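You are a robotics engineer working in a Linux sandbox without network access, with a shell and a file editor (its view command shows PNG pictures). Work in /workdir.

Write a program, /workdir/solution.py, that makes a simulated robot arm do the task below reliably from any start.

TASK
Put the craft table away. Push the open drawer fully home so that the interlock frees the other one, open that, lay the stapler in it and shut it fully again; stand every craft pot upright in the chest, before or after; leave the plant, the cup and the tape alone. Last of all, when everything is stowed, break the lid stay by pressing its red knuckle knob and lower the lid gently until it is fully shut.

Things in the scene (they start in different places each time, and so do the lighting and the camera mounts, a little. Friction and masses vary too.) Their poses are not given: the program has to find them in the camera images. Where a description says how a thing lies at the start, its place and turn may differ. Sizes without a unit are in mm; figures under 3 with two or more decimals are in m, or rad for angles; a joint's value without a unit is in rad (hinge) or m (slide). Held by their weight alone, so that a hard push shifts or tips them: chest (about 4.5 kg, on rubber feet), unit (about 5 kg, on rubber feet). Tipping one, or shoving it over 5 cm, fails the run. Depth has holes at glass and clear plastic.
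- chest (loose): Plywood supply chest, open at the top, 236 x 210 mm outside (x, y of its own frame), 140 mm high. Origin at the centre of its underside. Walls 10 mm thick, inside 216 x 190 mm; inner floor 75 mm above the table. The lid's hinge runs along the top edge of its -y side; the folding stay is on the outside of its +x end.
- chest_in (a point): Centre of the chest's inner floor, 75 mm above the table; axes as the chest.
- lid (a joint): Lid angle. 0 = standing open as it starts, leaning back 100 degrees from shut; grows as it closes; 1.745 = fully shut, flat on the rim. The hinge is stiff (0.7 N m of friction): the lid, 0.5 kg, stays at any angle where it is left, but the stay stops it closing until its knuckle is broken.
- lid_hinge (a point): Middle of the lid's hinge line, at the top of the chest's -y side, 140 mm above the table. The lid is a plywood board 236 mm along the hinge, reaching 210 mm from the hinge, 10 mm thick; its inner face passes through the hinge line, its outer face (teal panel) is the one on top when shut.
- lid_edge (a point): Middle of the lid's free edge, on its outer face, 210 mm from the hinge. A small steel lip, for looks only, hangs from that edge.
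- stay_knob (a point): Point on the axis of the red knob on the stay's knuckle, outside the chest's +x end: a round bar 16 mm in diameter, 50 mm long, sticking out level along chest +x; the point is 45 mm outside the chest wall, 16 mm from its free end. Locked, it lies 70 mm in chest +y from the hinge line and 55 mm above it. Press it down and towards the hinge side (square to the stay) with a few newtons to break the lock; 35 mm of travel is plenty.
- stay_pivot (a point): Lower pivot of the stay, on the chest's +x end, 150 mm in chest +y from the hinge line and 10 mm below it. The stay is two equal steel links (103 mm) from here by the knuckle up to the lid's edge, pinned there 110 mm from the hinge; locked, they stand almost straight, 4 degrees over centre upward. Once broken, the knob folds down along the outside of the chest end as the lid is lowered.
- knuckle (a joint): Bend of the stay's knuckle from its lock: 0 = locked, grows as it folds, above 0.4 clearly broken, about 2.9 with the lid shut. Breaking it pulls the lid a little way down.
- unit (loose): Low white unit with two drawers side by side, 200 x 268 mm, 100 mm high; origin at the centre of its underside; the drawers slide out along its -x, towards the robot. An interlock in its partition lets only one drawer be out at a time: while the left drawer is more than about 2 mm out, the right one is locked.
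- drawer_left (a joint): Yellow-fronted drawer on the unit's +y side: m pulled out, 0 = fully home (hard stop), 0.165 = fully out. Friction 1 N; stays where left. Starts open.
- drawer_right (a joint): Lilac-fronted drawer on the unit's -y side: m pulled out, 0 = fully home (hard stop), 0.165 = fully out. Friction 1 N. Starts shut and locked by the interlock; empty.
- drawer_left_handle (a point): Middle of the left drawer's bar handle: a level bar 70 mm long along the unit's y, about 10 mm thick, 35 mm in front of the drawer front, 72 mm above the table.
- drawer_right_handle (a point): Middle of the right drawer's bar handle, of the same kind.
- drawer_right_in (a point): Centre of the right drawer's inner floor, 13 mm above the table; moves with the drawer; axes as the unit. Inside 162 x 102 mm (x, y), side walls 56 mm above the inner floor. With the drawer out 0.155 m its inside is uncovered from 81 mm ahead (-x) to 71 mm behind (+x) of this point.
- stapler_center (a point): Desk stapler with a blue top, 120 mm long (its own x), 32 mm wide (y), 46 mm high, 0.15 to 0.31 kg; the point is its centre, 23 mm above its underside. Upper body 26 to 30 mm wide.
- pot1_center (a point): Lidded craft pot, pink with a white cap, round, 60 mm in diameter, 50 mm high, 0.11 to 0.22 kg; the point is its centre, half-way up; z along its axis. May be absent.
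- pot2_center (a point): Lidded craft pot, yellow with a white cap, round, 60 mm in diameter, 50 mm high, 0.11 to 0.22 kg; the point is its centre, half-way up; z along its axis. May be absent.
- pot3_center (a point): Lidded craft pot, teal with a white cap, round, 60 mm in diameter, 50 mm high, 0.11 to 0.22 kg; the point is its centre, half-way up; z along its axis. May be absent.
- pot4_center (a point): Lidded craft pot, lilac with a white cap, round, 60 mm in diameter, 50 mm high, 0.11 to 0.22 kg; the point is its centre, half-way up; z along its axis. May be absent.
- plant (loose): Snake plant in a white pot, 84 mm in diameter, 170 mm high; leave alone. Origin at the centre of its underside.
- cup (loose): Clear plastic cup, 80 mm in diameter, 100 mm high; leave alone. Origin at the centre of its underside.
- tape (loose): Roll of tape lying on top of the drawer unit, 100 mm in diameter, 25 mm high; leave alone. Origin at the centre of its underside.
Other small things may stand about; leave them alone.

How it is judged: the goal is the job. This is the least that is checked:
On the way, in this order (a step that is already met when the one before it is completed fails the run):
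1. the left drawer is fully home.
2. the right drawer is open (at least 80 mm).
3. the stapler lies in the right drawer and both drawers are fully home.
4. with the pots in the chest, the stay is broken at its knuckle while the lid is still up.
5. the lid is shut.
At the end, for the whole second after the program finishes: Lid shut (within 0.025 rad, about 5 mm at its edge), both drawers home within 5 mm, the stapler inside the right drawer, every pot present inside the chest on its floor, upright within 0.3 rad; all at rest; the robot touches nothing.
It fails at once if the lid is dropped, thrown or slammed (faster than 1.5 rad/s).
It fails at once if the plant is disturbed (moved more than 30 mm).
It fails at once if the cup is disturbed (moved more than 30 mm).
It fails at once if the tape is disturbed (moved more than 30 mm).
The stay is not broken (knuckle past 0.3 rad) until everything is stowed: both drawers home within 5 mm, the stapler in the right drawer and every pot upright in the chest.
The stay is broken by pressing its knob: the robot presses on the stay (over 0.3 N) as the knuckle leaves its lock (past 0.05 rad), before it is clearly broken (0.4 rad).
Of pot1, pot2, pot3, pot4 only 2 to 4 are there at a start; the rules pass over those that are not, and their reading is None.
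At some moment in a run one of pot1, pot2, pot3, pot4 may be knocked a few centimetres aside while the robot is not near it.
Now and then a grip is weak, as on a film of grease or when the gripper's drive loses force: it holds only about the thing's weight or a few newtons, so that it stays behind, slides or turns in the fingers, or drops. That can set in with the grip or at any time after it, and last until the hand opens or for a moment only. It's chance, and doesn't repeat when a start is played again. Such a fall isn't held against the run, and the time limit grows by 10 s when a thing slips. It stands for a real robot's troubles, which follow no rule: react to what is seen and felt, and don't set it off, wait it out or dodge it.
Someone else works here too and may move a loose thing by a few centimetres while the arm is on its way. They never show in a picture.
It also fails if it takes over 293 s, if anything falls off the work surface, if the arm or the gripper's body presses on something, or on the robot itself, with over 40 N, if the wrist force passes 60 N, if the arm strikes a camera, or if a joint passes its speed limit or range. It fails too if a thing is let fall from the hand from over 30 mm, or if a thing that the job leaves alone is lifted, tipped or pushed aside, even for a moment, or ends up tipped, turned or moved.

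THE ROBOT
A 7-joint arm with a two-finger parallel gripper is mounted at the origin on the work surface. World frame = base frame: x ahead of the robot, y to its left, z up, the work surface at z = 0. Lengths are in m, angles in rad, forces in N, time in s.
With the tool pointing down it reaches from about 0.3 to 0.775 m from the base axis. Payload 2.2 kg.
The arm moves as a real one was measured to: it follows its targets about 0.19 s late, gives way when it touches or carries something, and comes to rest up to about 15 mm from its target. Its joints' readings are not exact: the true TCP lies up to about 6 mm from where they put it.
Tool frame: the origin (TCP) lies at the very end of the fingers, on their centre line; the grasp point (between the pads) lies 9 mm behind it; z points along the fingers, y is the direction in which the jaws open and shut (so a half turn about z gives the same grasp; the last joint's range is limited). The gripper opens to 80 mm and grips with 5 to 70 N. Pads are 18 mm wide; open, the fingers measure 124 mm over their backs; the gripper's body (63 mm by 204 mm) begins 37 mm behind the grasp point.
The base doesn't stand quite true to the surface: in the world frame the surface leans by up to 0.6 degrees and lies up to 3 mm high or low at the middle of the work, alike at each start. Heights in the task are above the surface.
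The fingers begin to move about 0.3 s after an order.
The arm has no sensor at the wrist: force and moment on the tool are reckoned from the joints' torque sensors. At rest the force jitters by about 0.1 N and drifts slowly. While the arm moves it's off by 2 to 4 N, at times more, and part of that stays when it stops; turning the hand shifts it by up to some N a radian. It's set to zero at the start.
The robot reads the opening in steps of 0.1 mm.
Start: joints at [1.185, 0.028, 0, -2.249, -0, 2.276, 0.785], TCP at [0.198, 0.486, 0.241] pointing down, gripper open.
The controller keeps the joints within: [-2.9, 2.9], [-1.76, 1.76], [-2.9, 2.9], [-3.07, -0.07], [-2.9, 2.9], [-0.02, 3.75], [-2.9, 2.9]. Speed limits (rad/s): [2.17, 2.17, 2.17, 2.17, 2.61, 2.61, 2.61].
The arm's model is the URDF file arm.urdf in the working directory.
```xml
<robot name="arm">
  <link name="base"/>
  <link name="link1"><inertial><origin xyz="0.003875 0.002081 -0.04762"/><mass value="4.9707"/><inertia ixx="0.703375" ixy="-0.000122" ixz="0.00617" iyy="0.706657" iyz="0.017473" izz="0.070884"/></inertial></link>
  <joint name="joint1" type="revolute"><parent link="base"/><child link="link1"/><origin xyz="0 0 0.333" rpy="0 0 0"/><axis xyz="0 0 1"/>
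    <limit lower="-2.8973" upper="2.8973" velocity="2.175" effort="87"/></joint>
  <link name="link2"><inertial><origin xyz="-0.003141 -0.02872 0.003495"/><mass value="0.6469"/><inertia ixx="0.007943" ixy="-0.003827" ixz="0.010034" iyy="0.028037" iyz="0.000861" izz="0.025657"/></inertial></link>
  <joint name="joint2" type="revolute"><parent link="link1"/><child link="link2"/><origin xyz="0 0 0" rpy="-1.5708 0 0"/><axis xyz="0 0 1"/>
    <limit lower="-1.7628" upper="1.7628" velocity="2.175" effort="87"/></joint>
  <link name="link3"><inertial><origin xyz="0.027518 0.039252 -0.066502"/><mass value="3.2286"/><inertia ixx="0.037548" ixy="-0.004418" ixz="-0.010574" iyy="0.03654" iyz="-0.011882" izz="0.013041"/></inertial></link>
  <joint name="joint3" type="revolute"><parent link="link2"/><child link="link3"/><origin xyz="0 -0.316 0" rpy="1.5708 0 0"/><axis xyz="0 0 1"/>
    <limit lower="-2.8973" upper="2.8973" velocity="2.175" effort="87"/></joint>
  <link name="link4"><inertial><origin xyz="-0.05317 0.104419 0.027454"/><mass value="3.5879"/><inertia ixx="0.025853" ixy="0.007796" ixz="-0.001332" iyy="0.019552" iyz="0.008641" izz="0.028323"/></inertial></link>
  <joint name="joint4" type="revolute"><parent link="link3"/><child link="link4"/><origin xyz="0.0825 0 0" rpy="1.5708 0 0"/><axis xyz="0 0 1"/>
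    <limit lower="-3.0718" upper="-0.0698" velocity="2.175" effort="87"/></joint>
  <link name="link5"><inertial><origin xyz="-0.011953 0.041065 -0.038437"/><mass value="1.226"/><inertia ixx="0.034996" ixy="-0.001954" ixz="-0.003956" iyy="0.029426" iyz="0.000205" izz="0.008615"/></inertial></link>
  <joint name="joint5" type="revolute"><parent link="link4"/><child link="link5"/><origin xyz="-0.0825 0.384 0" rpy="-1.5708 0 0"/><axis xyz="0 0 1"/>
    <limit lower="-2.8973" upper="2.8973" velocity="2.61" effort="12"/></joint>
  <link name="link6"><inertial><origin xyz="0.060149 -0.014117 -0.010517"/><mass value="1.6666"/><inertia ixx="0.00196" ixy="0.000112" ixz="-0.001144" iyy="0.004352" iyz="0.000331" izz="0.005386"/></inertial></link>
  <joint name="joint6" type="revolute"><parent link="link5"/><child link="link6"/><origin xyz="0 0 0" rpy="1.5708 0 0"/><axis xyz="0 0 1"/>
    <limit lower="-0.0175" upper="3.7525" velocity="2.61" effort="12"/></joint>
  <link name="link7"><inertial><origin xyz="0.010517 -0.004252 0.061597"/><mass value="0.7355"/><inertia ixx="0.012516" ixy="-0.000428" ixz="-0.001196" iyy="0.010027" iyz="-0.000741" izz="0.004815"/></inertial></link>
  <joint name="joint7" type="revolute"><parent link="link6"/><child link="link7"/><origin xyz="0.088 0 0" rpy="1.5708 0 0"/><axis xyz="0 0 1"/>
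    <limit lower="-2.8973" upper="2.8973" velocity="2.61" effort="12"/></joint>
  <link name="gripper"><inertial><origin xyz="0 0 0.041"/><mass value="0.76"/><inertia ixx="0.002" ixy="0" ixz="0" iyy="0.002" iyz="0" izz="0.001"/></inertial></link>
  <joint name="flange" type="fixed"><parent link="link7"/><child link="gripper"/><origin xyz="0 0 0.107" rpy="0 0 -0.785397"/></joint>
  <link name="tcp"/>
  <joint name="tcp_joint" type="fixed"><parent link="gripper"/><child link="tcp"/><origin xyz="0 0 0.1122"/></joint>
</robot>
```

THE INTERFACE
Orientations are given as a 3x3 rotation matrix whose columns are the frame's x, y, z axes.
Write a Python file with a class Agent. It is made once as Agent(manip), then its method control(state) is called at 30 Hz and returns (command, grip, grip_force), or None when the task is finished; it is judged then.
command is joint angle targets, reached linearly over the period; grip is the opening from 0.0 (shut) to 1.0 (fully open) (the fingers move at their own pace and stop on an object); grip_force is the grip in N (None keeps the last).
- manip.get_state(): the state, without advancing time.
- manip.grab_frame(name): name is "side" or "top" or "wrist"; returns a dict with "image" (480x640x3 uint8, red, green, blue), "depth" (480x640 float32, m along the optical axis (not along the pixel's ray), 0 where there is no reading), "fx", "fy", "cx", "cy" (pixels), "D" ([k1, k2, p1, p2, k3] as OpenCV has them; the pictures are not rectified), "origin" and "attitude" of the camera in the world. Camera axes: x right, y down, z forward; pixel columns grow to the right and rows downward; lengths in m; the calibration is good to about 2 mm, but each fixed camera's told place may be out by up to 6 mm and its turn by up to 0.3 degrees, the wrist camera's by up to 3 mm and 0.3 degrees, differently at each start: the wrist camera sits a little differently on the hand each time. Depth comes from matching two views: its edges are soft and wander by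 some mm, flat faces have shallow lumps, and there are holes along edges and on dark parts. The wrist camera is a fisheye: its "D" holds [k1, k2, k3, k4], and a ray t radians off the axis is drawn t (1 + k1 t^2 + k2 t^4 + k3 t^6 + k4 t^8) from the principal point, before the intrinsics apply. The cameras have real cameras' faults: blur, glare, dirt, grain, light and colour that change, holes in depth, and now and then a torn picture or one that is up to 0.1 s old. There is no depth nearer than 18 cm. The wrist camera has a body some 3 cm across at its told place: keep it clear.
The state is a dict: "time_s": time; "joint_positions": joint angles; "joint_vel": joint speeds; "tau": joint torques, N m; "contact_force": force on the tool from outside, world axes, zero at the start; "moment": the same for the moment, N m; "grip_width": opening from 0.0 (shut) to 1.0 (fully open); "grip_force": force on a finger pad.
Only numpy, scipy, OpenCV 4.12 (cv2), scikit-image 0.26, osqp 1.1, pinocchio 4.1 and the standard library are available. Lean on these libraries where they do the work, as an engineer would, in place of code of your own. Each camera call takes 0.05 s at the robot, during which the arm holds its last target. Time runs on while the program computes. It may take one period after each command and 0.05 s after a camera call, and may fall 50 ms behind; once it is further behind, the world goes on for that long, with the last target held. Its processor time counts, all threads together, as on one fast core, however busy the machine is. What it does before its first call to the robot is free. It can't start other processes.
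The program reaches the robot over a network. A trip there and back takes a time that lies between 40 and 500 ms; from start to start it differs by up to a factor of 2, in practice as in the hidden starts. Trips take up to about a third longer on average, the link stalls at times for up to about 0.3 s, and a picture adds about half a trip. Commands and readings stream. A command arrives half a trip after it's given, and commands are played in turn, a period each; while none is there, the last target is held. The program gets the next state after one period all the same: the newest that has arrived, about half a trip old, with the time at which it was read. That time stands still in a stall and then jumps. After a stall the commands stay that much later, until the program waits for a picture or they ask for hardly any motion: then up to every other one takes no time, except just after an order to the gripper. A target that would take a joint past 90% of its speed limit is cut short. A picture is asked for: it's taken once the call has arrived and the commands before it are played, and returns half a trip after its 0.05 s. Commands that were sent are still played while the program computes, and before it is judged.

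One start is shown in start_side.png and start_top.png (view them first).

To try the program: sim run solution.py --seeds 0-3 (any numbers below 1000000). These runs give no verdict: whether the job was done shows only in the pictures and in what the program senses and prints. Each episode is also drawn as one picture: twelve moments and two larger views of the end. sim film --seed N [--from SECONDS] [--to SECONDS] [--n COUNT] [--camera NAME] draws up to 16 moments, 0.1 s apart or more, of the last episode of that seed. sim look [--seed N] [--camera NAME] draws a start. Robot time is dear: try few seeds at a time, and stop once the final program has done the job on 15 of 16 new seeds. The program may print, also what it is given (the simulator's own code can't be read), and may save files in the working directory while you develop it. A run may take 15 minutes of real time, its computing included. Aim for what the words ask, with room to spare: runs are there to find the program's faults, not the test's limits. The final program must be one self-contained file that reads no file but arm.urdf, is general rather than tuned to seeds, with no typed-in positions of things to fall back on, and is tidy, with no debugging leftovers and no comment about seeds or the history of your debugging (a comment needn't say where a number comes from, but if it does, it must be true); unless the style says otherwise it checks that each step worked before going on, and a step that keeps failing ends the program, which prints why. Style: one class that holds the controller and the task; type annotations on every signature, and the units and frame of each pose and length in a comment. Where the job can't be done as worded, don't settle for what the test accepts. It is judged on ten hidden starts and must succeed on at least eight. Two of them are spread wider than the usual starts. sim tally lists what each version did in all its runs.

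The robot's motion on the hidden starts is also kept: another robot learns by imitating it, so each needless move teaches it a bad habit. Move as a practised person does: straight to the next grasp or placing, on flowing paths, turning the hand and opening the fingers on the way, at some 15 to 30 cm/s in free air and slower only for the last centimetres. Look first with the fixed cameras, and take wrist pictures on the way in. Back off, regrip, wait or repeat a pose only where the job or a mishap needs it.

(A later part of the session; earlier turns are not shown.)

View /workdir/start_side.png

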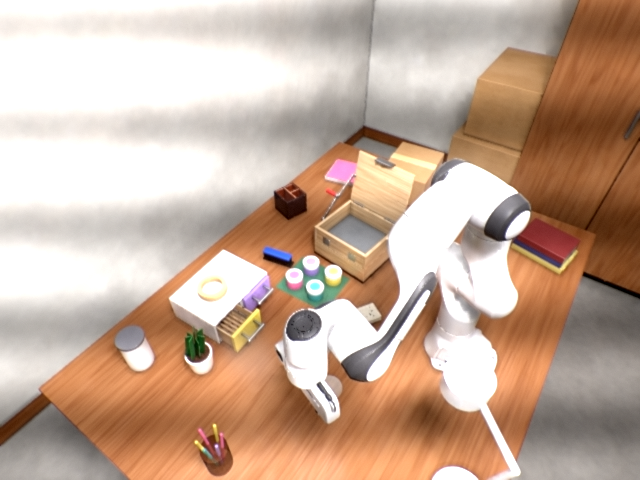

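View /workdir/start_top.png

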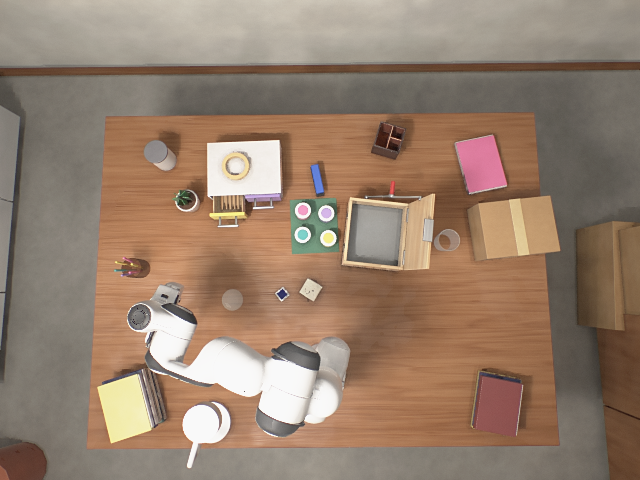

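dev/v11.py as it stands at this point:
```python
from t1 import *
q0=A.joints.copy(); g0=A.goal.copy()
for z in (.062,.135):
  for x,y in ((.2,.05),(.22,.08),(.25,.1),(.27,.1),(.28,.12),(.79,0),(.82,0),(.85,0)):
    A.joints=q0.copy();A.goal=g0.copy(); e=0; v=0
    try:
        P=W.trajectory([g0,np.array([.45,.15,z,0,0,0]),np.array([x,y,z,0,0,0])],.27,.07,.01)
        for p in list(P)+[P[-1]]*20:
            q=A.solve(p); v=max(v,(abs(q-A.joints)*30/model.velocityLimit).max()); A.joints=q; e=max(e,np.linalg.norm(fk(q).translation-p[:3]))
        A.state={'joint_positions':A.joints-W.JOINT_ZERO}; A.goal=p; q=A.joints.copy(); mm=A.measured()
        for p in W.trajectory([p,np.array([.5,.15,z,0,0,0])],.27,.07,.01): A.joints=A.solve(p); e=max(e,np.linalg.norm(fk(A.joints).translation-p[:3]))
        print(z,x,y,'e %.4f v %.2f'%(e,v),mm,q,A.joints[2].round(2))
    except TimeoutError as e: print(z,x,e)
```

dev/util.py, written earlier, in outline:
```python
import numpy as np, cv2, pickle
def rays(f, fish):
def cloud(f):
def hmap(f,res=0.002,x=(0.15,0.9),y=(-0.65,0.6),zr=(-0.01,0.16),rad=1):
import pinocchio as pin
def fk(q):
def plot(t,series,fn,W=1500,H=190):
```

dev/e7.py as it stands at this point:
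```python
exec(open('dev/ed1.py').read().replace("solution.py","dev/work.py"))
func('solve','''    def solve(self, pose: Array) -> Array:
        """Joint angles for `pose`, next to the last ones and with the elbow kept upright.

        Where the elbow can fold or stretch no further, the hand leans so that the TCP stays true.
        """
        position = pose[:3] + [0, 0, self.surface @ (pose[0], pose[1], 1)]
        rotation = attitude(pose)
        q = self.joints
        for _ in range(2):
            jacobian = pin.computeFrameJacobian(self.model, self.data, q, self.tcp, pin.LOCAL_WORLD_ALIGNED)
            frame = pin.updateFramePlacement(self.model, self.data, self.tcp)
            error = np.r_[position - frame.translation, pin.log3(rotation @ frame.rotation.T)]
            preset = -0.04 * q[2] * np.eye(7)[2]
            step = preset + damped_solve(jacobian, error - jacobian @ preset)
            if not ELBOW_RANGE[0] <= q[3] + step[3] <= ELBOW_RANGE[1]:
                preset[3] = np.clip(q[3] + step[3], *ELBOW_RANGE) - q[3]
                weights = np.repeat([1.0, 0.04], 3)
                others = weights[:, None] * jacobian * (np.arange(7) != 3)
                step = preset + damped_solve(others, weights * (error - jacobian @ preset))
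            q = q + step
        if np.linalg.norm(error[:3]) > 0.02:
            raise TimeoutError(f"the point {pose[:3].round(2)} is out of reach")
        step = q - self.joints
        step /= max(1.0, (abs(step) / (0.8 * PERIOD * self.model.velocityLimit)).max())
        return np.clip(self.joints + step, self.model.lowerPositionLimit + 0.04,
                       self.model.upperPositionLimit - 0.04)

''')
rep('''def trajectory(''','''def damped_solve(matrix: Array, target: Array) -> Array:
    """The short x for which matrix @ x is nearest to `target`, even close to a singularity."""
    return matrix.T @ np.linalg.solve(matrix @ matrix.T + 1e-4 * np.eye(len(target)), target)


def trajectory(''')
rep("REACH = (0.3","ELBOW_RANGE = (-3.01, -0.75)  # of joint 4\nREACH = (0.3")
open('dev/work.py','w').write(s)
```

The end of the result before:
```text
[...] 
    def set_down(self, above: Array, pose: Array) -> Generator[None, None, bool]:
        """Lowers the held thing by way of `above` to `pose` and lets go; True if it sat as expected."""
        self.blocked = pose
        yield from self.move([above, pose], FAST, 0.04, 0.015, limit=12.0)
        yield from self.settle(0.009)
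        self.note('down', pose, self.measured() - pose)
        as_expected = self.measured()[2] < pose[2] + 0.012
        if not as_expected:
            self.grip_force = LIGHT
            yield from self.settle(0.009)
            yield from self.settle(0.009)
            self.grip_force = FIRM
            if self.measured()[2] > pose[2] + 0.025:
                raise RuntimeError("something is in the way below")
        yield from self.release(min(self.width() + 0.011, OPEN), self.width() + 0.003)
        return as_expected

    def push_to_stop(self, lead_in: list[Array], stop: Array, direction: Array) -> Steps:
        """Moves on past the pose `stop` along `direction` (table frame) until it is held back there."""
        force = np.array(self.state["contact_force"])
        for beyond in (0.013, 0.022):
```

```bash
cd /workdir; sed -i 's/others = weights\[:, None\] \* jacobian \* (np.arange(7) != 3)/others = weights[:, None] * jacobian * [1, 1, 0, 0, 1, 1, 1]/' dev/work.py; python3 dev/v11.py; cat > dev/v12.py <<'E'
from util import *
import glob,sys
for r in range(int(sys.argv[1]),len(glob.glob('data/run*'))):
    T,F=load(r); on=False; t0=0; was=False
    for x in T:
        s=x[0]; w=s['grip_width']*80; hold=x[5]==0 and 25<w<63 and s['grip_force']>.5
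        if hold and not was: t0=s['time_s']
        was=hold
        weak=hold and s['grip_force']<15 and s['time_s']-t0>.1
        if weak and not on: print(r,'t %.1f since grip %.2f z %.3f gf %.1f w %.1f'%(s['time_s'],s['time_s']-t0,x[4][2],s['grip_force'],w),end=''); t1=s['time_s']
        if on and not weak: print(' lasted %.2f w %.1f'%(s['time_s']-t1,w))
        on=weak
E
python3 dev/v12.py 0; sed -n 1,400p dev/work.py
```

```bash
cd /workdir; sed -n '600,900p' dev/work.py
```

```bash
cd /workdir; sed -n '900,$p' dev/work.py
```

```text
init 5.204851865768433
0.062 0.2 0.05 e 0.0029 v 0.41 [ 0.203  0.051  0.062 -0.022 -0.408 -0.109] [ 0.246 -0.085 -0.001 -3.01  -0.     2.503  1.031] 0.0
0.062 0.22 0.08 e 0.0021 v 0.37 [ 0.222  0.081  0.062 -0.016 -0.287 -0.108] [ 0.351 -0.083 -0.002 -3.01  -0.001  2.62   1.135] -0.0
0.062 0.25 0.1 e 0.0012 v 0.32 [ 0.251  0.1    0.062 -0.004 -0.145 -0.058] [ 0.383 -0.059 -0.003 -3.01  -0.001  2.795  1.167] -0.01
0.062 0.27 0.1 e 0.0006 v 0.31 [ 0.271  0.1    0.062 -0.001 -0.067 -0.025] [ 0.359 -0.036 -0.005 -3.01  -0.002  2.902  1.141] -0.01
0.062 0.28 0.12 e 0.0000 v 0.28 [ 0.28   0.12   0.062 -0.    -0.     0.   ] [ 0.421 -0.007 -0.016 -3.006 -0.001  2.999  1.191] -0.01
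0.062 0.79 0 e 0.0000 v 0.46 [0.79  0.    0.062 0.    0.    0.   ] [ 0.008  1.161 -0.015 -0.884  0.016  2.045  0.78 ] 0.01
0.062 0.82 0 e 0.0179 v 0.54 [ 0.819  0.     0.062  0.     0.101 -0.   ] [ 0.001  1.248 -0.002 -0.75   0.003  2.099  0.785] 0.01
0.062 0.85 0 e 0.0230 v 0.80 [ 0.848  0.     0.062  0.     0.253 -0.   ] [ 0.001  1.274 -0.001 -0.75   0.001  2.277  0.785] 0.01
0.135 0.2 0.05 e 0.0029 v 0.39 [ 0.203  0.051  0.136 -0.022 -0.406 -0.108] [ 0.246 -0.421 -0.001 -3.01  -0.001  2.17   1.031] 0.0
0.135 0.22 0.08 e 0.0021 v 0.38 [ 0.222  0.081  0.135 -0.015 -0.286 -0.107] [ 0.35  -0.418 -0.001 -3.01  -0.001  2.287  1.135] -0.0
0.135 0.25 0.1 e 0.0011 v 0.32 [ 0.251  0.1    0.135 -0.005 -0.15  -0.061] [ 0.382 -0.394 -0.002 -3.01  -0.001  2.454  1.167] -0.01
0.135 0.27 0.1 e 0.0006 v 0.31 [ 0.271  0.1    0.135 -0.001 -0.08  -0.03 ] [ 0.357 -0.373 -0.003 -3.01  -0.002  2.552  1.141] -0.01
0.135 0.28 0.12 e 0.0001 v 0.29 [ 0.28   0.12   0.135 -0.    -0.014 -0.006] [ 0.407 -0.348 -0.002 -3.01  -0.002  2.646  1.192] -0.01
0.135 0.79 0 e 0.0000 v 0.46 [0.79  0.    0.135 0.    0.    0.   ] [ 0.007  1.046 -0.013 -0.905  0.012  1.951  0.781] 0.02
0.135 0.82 0 e 0.0155 v 0.53 [ 0.819  0.     0.135  0.     0.089 -0.   ] [ 0.001  1.143 -0.002 -0.75   0.002  1.983  0.785] 0.02
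0.135 0.85 0 e 0.0239 v 0.80 [ 0.848  0.     0.135  0.     0.231 -0.   ] [ 0.     1.168 -0.001 -0.75   0.001  2.149  0.785] 0.02
1 t 30.9 since grip 0.12 z 0.026 gf 1.1 w 45.2 lasted 0.11 w 35.2
8 t 38.6 since grip 0.17 z 0.029 gf 9.3 w 58.8 lasted 0.60 w 35.3
10 t 16.2 since grip 1.74 z 0.242 gf 0.5 w 59.9 lasted 0.02 w 61.3
11 t 16.9 since grip 1.86 z 0.254 gf 2.3 w 59.2 lasted 0.03 w 60.9
12 t 17.8 since grip 2.01 z 0.242 gf 4.0 w 59.5 lasted 0.03 w 61.2
13 t 33.2 since grip 0.38 z 0.026 gf 9.9 w 58.7 lasted 0.13 w 58.4
14 t 16.6 since grip 1.90 z 0.254 gf 10.8 w 59.3 lasted 0.03 w 60.7
14 t 42.9 since grip 0.17 z 0.028 gf 12.4 w 58.8 lasted 0.49 w 52.7
17 t 17.0 since grip 1.86 z 0.254 gf 2.3 w 59.2 lasted 0.03 w 60.9
20 t 33.0 since grip 5.03 z 0.048 gf 6.0 w 31.1 lasted 0.65 w 30.8
21 t 16.9 since grip 2.07 z 0.197 gf 8.2 w 29.7 lasted 0.03 w 31.2
"""Puts the craft table away: stapler into the drawer, pots into the chest, lid shut.

Lengths are in m, angles in rad, forces in N and times in s throughout.

table frame  x, y of the world; z is the height above the work surface.
place        [x, y, yaw] of a thing's own frame in the table frame.
pose         [x, y, z, yaw, pitch, roll] of the TCP in the table frame. With all angles 0 the
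             fingers point down and the wrist camera is on the +x side; pitch swings the
             fingertips towards the camera's side, roll swings them to the left of it.
box          (x, y, half length, half width[, corner radius]), level, in a thing's own frame.
shape        level slices through a thing: (height, solid boxes, width of the free rim round them).
"""
import itertools
from typing import Any, Callable, Generator, Iterator, Optional, Sequence

import cv2
import numpy as np
import pinocchio as pin
from scipy.optimize import least_squares
from scipy.spatial.transform import Rotation

Array = np.ndarray
Vector = Sequence[float] | Array
Shape = list[tuple[float, list[tuple[float, ...]], float]]
View = dict[str, Any]
Steps = Iterator[None]  # an action; it yields once a control period

PERIOD = 1 / 30
TRIES = 4

# Motion.
FAST, PUSH_SPEED, LID_SPEED, SLOW = 0.27, 0.16, 0.11, 0.05  # m/s
ACCELERATION = 0.7  # m/s^2
METRIC = np.array([1, 1, 1, 0.15, 0.25, 0.25])  # m of path per m or rad of a pose
YAW_RANGE = (-1.8, 3.3)  # of the hand, from the bearing of the TCP
ELBOW_RANGE = (-3.01, -0.75)  # of joint 4
REACH = (0.3, 0.74)  # from the base axis, for looking down from above

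# The arm as springs, at the flange and in each joint, that work against dry friction and a load.
FLANGE_STIFFNESS = np.diag([400.0, 400.0, 400.0, 15.0, 15.0, 15.0])  # N/m, N m/rad
JOINT_STIFFNESS = np.diag([40.0, 30.0, 50.0, 25.0, 35.0, 25.0, 10.0])  # N m/rad
JOINT_FRICTION = np.array([0.75, 0.85, 0.8, 0.68, 0.62, 0.66, 0.28])  # N m
LOAD = 2.0  # N, downwards at the flange
TCP_STIFFNESS = 550.0  # N/m, roughly, of them all together
JOINT_ZERO = np.array([0, 0, 0, 0, 0, 0, -0.021])  # true less read angles

# Hand; lengths in the tool frame.
OPEN = 0.08
FIRM, LIGHT = 22.0, 6.0  # N, grips for carrying and for letting a thing right itself
FINGER = 0.009  # half the width of a finger, along x
ROOM = 0.012  # clearance sought all round the hand

# The part of the table that is searched: its middle (a place) and its half sizes.
WORK, WORK_HALF = (0.53, 0.0, 0.0), (0.32, 0.6)

# Drawer unit; lengths in its own frame.
UNIT_TOP = (0.100, [(0, 0, 0.100, 0.134)], 0.02)
LEFT, RIGHT = 0.0655, -0.0655  # y of the drawers
HANDLE_X, HANDLE_RADIUS = -0.147, 0.005  # of the bar, drawer home
HANDLE_Z = 0.062  # of the TCP when it works a handle
PUSH_X, HOOK_X, PULL_X = -0.1605, -0.128, -0.1335  # of the TCP: on the bar, in the gap, behind the bar
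DRAWER_X, DRAWER_FLOOR = -0.016, 0.013  # middle of the inner floor, drawer home
DRAWER_TRAVEL = 0.165
DRAWER_INSIDE = (DRAWER_X - DRAWER_TRAVEL, RIGHT, 0.081, 0.051)  # of the right one, fully out

# Chest; lengths in its own frame.
CHEST_FLOOR, CHEST_RIM = 0.075, 0.140
CHEST_OUTSIDE, CHEST_INSIDE = (0, 0, 0.118, 0.105), (0, 0, 0.108, 0.095)
CHEST_WALLS = [(0, 0.100, 0.118, 0.005), (0, -0.100, 0.118, 0.005),
               (0.113, 0, 0.005, 0.105), (-0.113, 0, 0.005, 0.105)]
CHEST: Shape = [(CHEST_FLOOR, [CHEST_INSIDE], 0.0), (CHEST_RIM, CHEST_WALLS, 0.02)]
# Spots for the pots, as (x, y, yaw of the hand), from which the hand keeps off the lid and the stay.
# The first is the farthest from both, in case the chest is moved as the hand comes down.
SPOTS = np.array([(-0.008, 0.040, 1.57), (0, -0.048, 1.57), (0.064, 0.032, 0.2), (-0.068, 0, 0)])
HINGE = np.array([0, -0.105, CHEST_RIM])
LID_OPEN, LID_LENGTH, LID_THICKNESS = 1.745, 0.210, 0.010
STAY_PIVOT, STAY_LINK = HINGE + [0.161, 0.150, -0.010], 0.103  # x is where the knob is pressed
KNOB, KNOB_RADIUS = HINGE + [0.161, 0.070, 0.055], 0.008  # locked

# Pots and stapler; heights from their undersides.
POT_RADIUS, POT_HEIGHT, POT_GRASP = 0.030, 0.050, 0.029
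POT_TURN = (-0.95, 1.15)  # how far the hand can be pitched at the table to right a fallen pot
STAPLER_HEIGHT, STAPLER_GRASP, STAPLER_OPENING = 0.046, 0.023, 0.072
STAPLER: Shape = [(STAPLER_HEIGHT, [(0, 0, 0.055, 0.0145)], 0.012)]


def transform(place: Vector) -> Array:
    """The homogeneous 3x3 matrix from the frame of `place` to the table frame."""
    c, s = np.cos(place[2]), np.sin(place[2])
    return np.array([[c, -s, place[0]], [s, c, place[1]], [0, 0, 1]])


def to_table(place: Vector, points: Vector) -> Array:
    """Points ([..., 2] or [..., 3]) of the frame of `place`, in the table frame."""
    result = np.array(points, float)
    result[..., :2] = result[..., :2] @ transform(place)[:2, :2].T + place[:2]
    return result


def to_own(place: Vector, points: Vector) -> Array:
    """Points ([..., 2] or [..., 3]) of the table frame, in the frame of `place`."""
    result = np.array(points, float)
    result[..., :2] = (result[..., :2] - place[:2]) @ transform(place)[:2, :2]
    return result


def pose_at(place: Vector, point: Vector, yaw: float = 0.0, pitch: float = 0.0) -> Array:
    """The pose with the given point and yaw in the frame of `place`."""
    return np.r_[to_table(place, point), place[2] + yaw, pitch, 0.0]


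def attitude(pose: Array) -> Array:
    """The rotation matrix of the tool frame at `pose`."""
    return pin.rpy.rpyToMatrix(np.pi + pose[5], -pose[4], pose[3])


def at_height(pose: Array, height: float) -> Array:
    """`pose` moved straight up or down to `height` above the table."""
    return np.r_[pose[:2], height, pose[3:]]


def backed_off(pose: Array, distance: float) -> Array:
    """`pose` drawn back by `distance` along the fingers."""
    return np.r_[pose[:3] - distance * attitude(pose)[:, 2], pose[3:]]


def box_distance(points: Array, x: float, y: float, half_x: float, half_y: float,
                 radius: float = 0.0) -> Array:
    """Signed level distance of points from a box in the same frame, negative inside."""
    dx = abs(points[..., 0] - x) - half_x + radius
    dy = abs(points[..., 1] - y) - half_y + radius
    outside = np.hypot(np.maximum(dx, 0), np.maximum(dy, 0))
    return outside + np.minimum(np.maximum(dx, dy), 0) - radius


def outline(shape: Shape, place: Vector) -> Array:
    """Points (table frame) along the edges of all the slices of a thing."""
    points = []
    for height, boxes, _ in shape:
        for x, y, half_x, half_y, *rounded in boxes:
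            angle = np.linspace(0, 2 * np.pi, 8 * int(1 + (half_x + half_y) / 0.012) + 1)
            edge = np.c_[np.cos(angle), np.sin(angle)]
            if not rounded:
                edge /= abs(edge).max(axis=1, keepdims=True)
            points.append(np.c_[edge * (half_x, half_y) + (x, y), np.full(len(edge), height)])
    return to_table(place, np.vstack(points))


def pot_shape(floor: float) -> Shape:
    """An upright pot on a floor at that height above the table."""
    return [(floor + POT_HEIGHT, [(0, 0, POT_RADIUS, POT_RADIUS, POT_RADIUS)], 0.012)]


def pot_half_height(tilt: float) -> float:
    """How far a pot reaches above and below its centre when its axis is `tilt` from upright."""
    return POT_RADIUS * abs(np.sin(tilt)) + POT_HEIGHT / 2 * abs(np.cos(tilt))


def drawer_shape(*drawers: tuple[float, float]) -> Shape:
    """Fronts and handles, in the unit's frame, of drawers given as (y, how far out)."""
    fronts = [(-0.106 - out, y, 0.006, 0.063) for y, out in drawers]
    bars = [(HANDLE_X - out, y, HANDLE_RADIUS, 0.039) for y, out in drawers]
    posts = [(-0.129 - out, y + side, 0.017, 0.004) for y, out in drawers for side in (-0.029, 0.029)]
    return [(0.092, fronts, 0.012), (0.076, bars + posts, 0.010)]


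def unit_shape(right_out: float) -> Shape:
    """The unit with its left drawer home and its right one `right_out` out."""
    shape = [UNIT_TOP] + drawer_shape((LEFT, 0.0), (RIGHT, right_out))
    if right_out > 0.02:
        walls = [(-0.1 - right_out / 2, RIGHT + side, right_out / 2, 0.002) for side in (-0.053, 0.053)]
        shape.append((0.069, walls, 0.012))
    return shape


def lid_point(opening: float, radius: float, depth: float) -> Array:
    """The point (chest frame) `radius` from the hinge and `depth` out from the lid's inner face."""
    c, s = np.cos(opening), np.sin(opening)
    return HINGE + [0, radius * c - depth * s, radius * s + depth * c]


def chest_edges() -> Array:
    """Points (chest frame) on the rim, the open lid, the locked stay and its knob."""
    board = [lid_point(LID_OPEN, radius, 0.0) for radius in np.linspace(0, LID_LENGTH, 8)]
    links = np.r_[np.linspace(STAY_PIVOT, KNOB, 8), np.linspace(KNOB, lid_point(LID_OPEN, 0.11, 0.0), 6)]
    shape = [(CHEST_RIM - 0.004, CHEST_WALLS, 0.0)]  # the hand's body has to come close to the rim
    shape += [(z, [(0, y, 0.118, 0.001)], 0.0) for _, y, z in board]
    shape += [(z + KNOB_RADIUS, [(0.126, y, 0.006, 0.006)], 0.0) for _, y, z in links]
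    shape.append((KNOB[2] + KNOB_RADIUS, [(0.154, KNOB[1], 0.025, KNOB_RADIUS)], 0.0))
    return outline(shape, (0, 0, 0))


def reachable_spots(edges: Array) -> Array:
    """Rows of (x, y, yaw of the hand, room), chest frame, where a pot can be stood in the chest."""
    spots = []
    for x, y in itertools.product(np.linspace(-0.072, 0.072, 37), np.linspace(-0.06, 0.06, 31)):
        for yaw in np.linspace(-0.39, 2.355, 15):
            pose = np.array([x, y, CHEST_FLOOR + POT_GRASP, yaw, 0, 0])
            to_wall = -box_distance(pose, *CHEST_INSIDE) - POT_RADIUS
            spots.append((x, y, yaw, min(to_wall, clearance(pose, 2 * POT_RADIUS, edges))))
    return np.array([spot for spot in spots if spot[3] > 0.004])


def evidence(views: list[View], height: float, corner: Vector, cell: float, size: Vector) -> Array:
    """A level slice of the scene: 1 where it shows a surface, -1 where it is seen through, else 0.

    It has `size` (columns, rows) cells along the x and y of the place `corner`.
    """
    grid = np.insert(transform(corner) * [cell, cell, 1], 2, [0, 0, height], axis=0)
    total = 0.0
    for view in views:
        above = view["heights"] - height
        seen = (abs(above) <= view["noise"]).astype(np.float32) - (above < -view["noise"])
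        total = total + cv2.warpPerspective(seen, view["projection"] @ grid, tuple(map(int, size)),
                                            flags=cv2.INTER_LINEAR | cv2.WARP_INVERSE_MAP)
    return np.clip(total, -1, 1)


def match(views: list[View], shape: Shape, guess: Vector, reach: tuple[float, float],
          turns: Vector, cell: float) -> Array:
    """Agreement (-1 to 1) of the views with a shape, indexed [turn, y, x] and centred on `guess`.

    The shape is shifted up to `reach` along the x and y of `guess`, in steps of `cell`.
    """
    shift = np.rint(np.array(reach) / cell).astype(int)
    scores = 0.0
    for height, boxes, rim in shape:
        edges = outline([(height, boxes, rim)], (0, 0, 0))[:, :2]
        swept = np.vstack([to_table((0, 0, turn), edges) for turn in turns])
        first = np.floor((swept.min(axis=0) - rim) / cell).astype(int) - 1
        last = np.ceil((swept.max(axis=0) + rim) / cell).astype(int) + 1
        cells = np.dstack(np.meshgrid(*map(np.arange, first, last + 1))).astype(np.float32) * cell
        distance = np.min([box_distance(cells, *box) for box in boxes], axis=0)
        template = (np.clip(-2 * distance / cell, -1, 1) * (distance < rim)).astype(np.float32)
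        for part in (template > 0, template < 0):
            template[part] /= 2 * len(shape) * abs(template[part].sum())
        corner = np.r_[to_table(guess, (first - shift) * cell), guess[2]]
        scene = evidence(views, height, corner, cell, last + 1 - first + 2 * shift)
        turned = (cv2.warpAffine(template, cv2.getRotationMatrix2D((-first).tolist(), -np.degrees(turn), 1),
                                 template.shape[::-1]) for turn in turns)
        scores = scores + np.array([cv2.matchTemplate(scene, t, cv2.TM_CCORR) for t in turned])
    return scores


def peak(scores: Array) -> Array:
    """Where an array is largest, in fractions of a cell from its centre."""
    index = np.array(np.unravel_index(scores.argmax(), scores.shape))
    result = index - (np.array(scores.shape) - 1) / 2
    for axis, step in enumerate(np.eye(scores.ndim, dtype=int)):
        if 0 < index[axis] < scores.shape[axis] - 1:
            before, top, after = (scores[tuple(index + k * step)] for k in (-1, 0, 1))
            result[axis] += (after - before) / (2 * (2 * top - before - after) + 1e-9)
    return result


def locate(views: list[View], shape: Shape, guess: Vector, reach: tuple[float, float],
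           turn: float, cell: float) -> tuple[Array, float]:
    """The place within `reach` and `turn` of `guess` where a shape fits best, and how well."""
    size = max(max(abs(box[0]) + box[2], abs(box[1]) + box[3]) for _, boxes, _ in shape for box in boxes)
    step = 1.5 * cell / size
    count = int(np.ceil(turn / step))
    scores = match(views, shape, guess, reach, np.arange(-count, count + 1) * step, cell)
    turned, y, x = peak(scores)
    return np.r_[to_table(guess, (x * cell, y * cell)), guess[2] + turned * step], float(scores.max())


def track(view: View, shape: Shape, guess: Vector, turn: float, cell: float) -> tuple[Array, float]:
    """Like `locate`, for a thing that may have been moved a few centimetres: coarse, then fine."""
    rough, _ = locate([view], shape, guess, (0.06, 0.06), turn, 2.5 * cell)
    return locate([view], shape, rough, (3 * cell, 3 * cell), 0.025, cell)


def find_pots(views: list[View], floor: float, middle: Vector, reach: tuple[float, float],
              known: list[Array], cell: float) -> list[Array]:
    """The upright pots on a floor ([x, y], table frame): those seen, and known ones out of sight."""
    scores = match(views, pot_shape(floor), middle, reach, [0.0], cell)[0]
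    centre = (np.array(scores.shape[::-1]) - 1) / 2
    seen = []
    while scores.max() > 0.6:
        offset = peak(scores)[::-1]
        seen.append(to_table(middle, offset * cell))
        cv2.circle(scores, np.rint(centre + offset).astype(int).tolist(), int(0.045 / cell), -1, -1)
    hidden = []
    for pot in known:
        gone = evidence(views, floor + POT_HEIGHT, (*pot - 0.016, 0), 0.004, (9, 9)).mean() < -0.6
        if not gone and all(np.linalg.norm(pot - other) > 0.05 for other in seen):
            hidden.append(pot)
    return seen + hidden


def fit_pot(points: Array) -> tuple[Array, Array, float]:
    """Centre and axis (table frame) of the pot that these points lie on, and their mean misfit."""
    sample = points[::1 + len(points) // 300].astype(float)

    def misfit(guess: Array) -> Array:
        """Distances from the pot with centre guess[:3] and axis guess[3:]."""
        offsets = sample - guess[:3]
        along = offsets @ guess[3:] / np.linalg.norm(guess[3:])
        across = np.sqrt(np.maximum((offsets ** 2).sum(axis=1) - along ** 2, 0))
        return box_distance(np.c_[across, along], 0, 0, POT_RADIUS, POT_HEIGHT / 2)

    middle = np.r_[sample[:, :2].mean(axis=0), np.percentile(sample[:, 2], 95) - POT_RADIUS]
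    axes = [(0, 0, 1), (1, 0, 0), (0, 1, 0), (1, 1, 1), (1, -1, 1), (-1, 1, 1), (-1, -1, 1)]
    fits = [least_squares(misfit, np.r_[middle, 0.03 * np.array(axis)], loss="soft_l1", f_scale=0.002,
                          max_nfev=25) for axis in axes]
    best = min(fits, key=lambda fit: fit.cost)
    return best.x[:3], best.x[3:] / np.linalg.norm(best.x[3:]), float(abs(best.fun).mean())


def cap_direction(view: View, centre: Array, axis: Array) -> Array:
    """`axis` or its opposite (table frame): the one that points to the pot's white cap."""
    axis = axis if axis[2] >= 0 else -axis
    offsets = view["points"].reshape(-1, 3) - centre
    near = abs(offsets).max(axis=1) < 0.045
    along = offsets[near] @ axis
    across = np.linalg.norm(offsets[near] - along[:, None] * axis, axis=1)
    colours = view["colours"].reshape(-1, 3)[near] + 1.0
    tint = np.ptp(colours, axis=1) / colours.max(axis=1)
    on_pot = (across < POT_RADIUS + 0.003) & (abs(along) < POT_HEIGHT / 2 + 0.004)
    upper, lower = (on_pot & (across > 0.023) & (end * along > 0.018) for end in (1, -1))
    painted = on_pot & ((across < 0.015) | (abs(along) < 0.01))
    if min(upper.sum(), painted.sum()) < 30:
        return axis
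    if axis[2] < 0.3 and lower.sum() >= 30:
        return axis if np.median(tint[upper]) < np.median(tint[lower]) else -axis
    return -axis if np.median(tint[upper]) > max(0.13, 0.8 * np.median(tint[painted])) else axis


def clearance(pose: Array, width: float, obstacles: Array) -> float:
    """Least distance of points (table frame) from the hand, `width` open, on its way in to `pose`."""
    points = (obstacles - pose[:3]) @ attitude(pose)
    # Fingertips, finger roots, body, camera and wrist: (box, z of its lower end), tool frame.
    parts = [((0, 0, 0.010, width / 2 + 0.015), 0.0), ((0, 0, 0.012, width / 2 + 0.023), -0.018),
             ((0, 0, 0.032, 0.102), -0.046), ((0.060, 0.007, 0.028, 0.018), -0.074),
             ((0, 0, 0.055, 0.055, 0.055), -0.110)]
    return min(np.maximum(box_distance(points, *box), points[:, 2] - end).min(initial=1.0)
               for box, end in parts)


def roomiest(poses: list[Array], costs: Vector, width: float, obstacles: Array) -> Array:
    """The cheapest of the poses, each 5 mm of room that the hand lacks adding 1 to its cost."""
    best, lowest = poses[0], np.inf
    for index in np.argsort(costs):
        if costs[index] >= lowest:
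            break
        near = obstacles[abs(obstacles[:, :2] - poses[index][:2]).max(axis=1) < 0.25]
        cost = costs[index] + max(0.0, ROOM - clearance(poses[index], width, near)) / 0.005
        if cost < lowest:
            best, lowest = poses[index], cost
    return best


def reachable_yaws(point: Vector, yaw: float, step: float) -> Array:
    """The yaws, whole steps from `yaw`, that the hand can have above a point of the table frame."""
    low, high = (np.arctan2(point[1], point[0]) + np.array(YAW_RANGE) - yaw) / step
    return yaw + step * np.arange(np.ceil(low), np.floor(high) + 1)


def damped_solve(matrix: Array, target: Array) -> Array:
    """The short x for which matrix @ x is nearest to `target`, even close to a singularity."""
    return matrix.T @ np.linalg.solve(matrix @ matrix.T + 1e-4 * np.eye(len(target)), target)


def trajectory(waypoints: list[Array], speed: float, blend: float, slow_end: float) -> Array:
    """Poses, one a period, from rest to rest along waypoints with their corners rounded.

    Rounding begins at most `blend` from a corner; with a `slow_end` the speed tapers off, to be
    slow over that last stretch.
    """
    corners = [waypoints[0]]
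    for point in waypoints[1:]:
        if np.linalg.norm((point - corners[-1]) * METRIC) > 5e-4:
            corners.append(point)
    if len(corners) == 1:
        return np.array(waypoints[-1:])
    path = [corners[0]]
    u = np.linspace(0, 1, 16)[:, None]
    for i in range(1, len(corners) - 1):
        ends = []
        for j in (i - 1, i + 1):
            leg = corners[j] - corners[i]
            share = 0.9 if j in (0, len(corners) - 1) else 0.49
            ends.append(corners[i] + leg * min(share, blend / np.linalg.norm(leg * METRIC)))
        path.extend((1 - u) ** 2 * ends[0] + 2 * u * (1 - u) * corners[i] + u ** 2 * ends[1])
    path = np.array(path + [corners[-1]])
    along = np.r_[0, np.cumsum(np.linalg.norm(np.diff(path, axis=0) * METRIC, axis=1))]
    s, ds = np.linspace(0, along[-1], max(5, int(along[-1] / 0.003)), retstep=True)
    path = np.column_stack([np.interp(s, along, column) for column in path.T])
    bend = np.linalg.norm(np.diff(path * METRIC, 2, axis=0), axis=1) / ds ** 2
    limit = np.r_[0, np.minimum(speed ** 2, 1.5 * ACCELERATION / (bend + 1e-9)), 0]  # of speed^2
    if slow_end:
        limit = np.minimum(limit, (SLOW + 1.4 * np.maximum(s[-1] - slow_end - s, 0)) ** 2)
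    v = np.sqrt((limit + 2 * ACCELERATION * abs(s[:, None] - s)).min(axis=1))
    t = np.r_[0, np.cumsum(2 * ds / (v[1:] + v[:-1]))]
    ticks = np.linspace(0, t[-1], int(t[-1] / PERIOD) + 2)[1:]
    return np.column_stack([np.interp(ticks, t, column) for column in path.T])


class Agent:
    """The controller and the task. A step that goes wrong raises RuntimeError and is tried again."""
```

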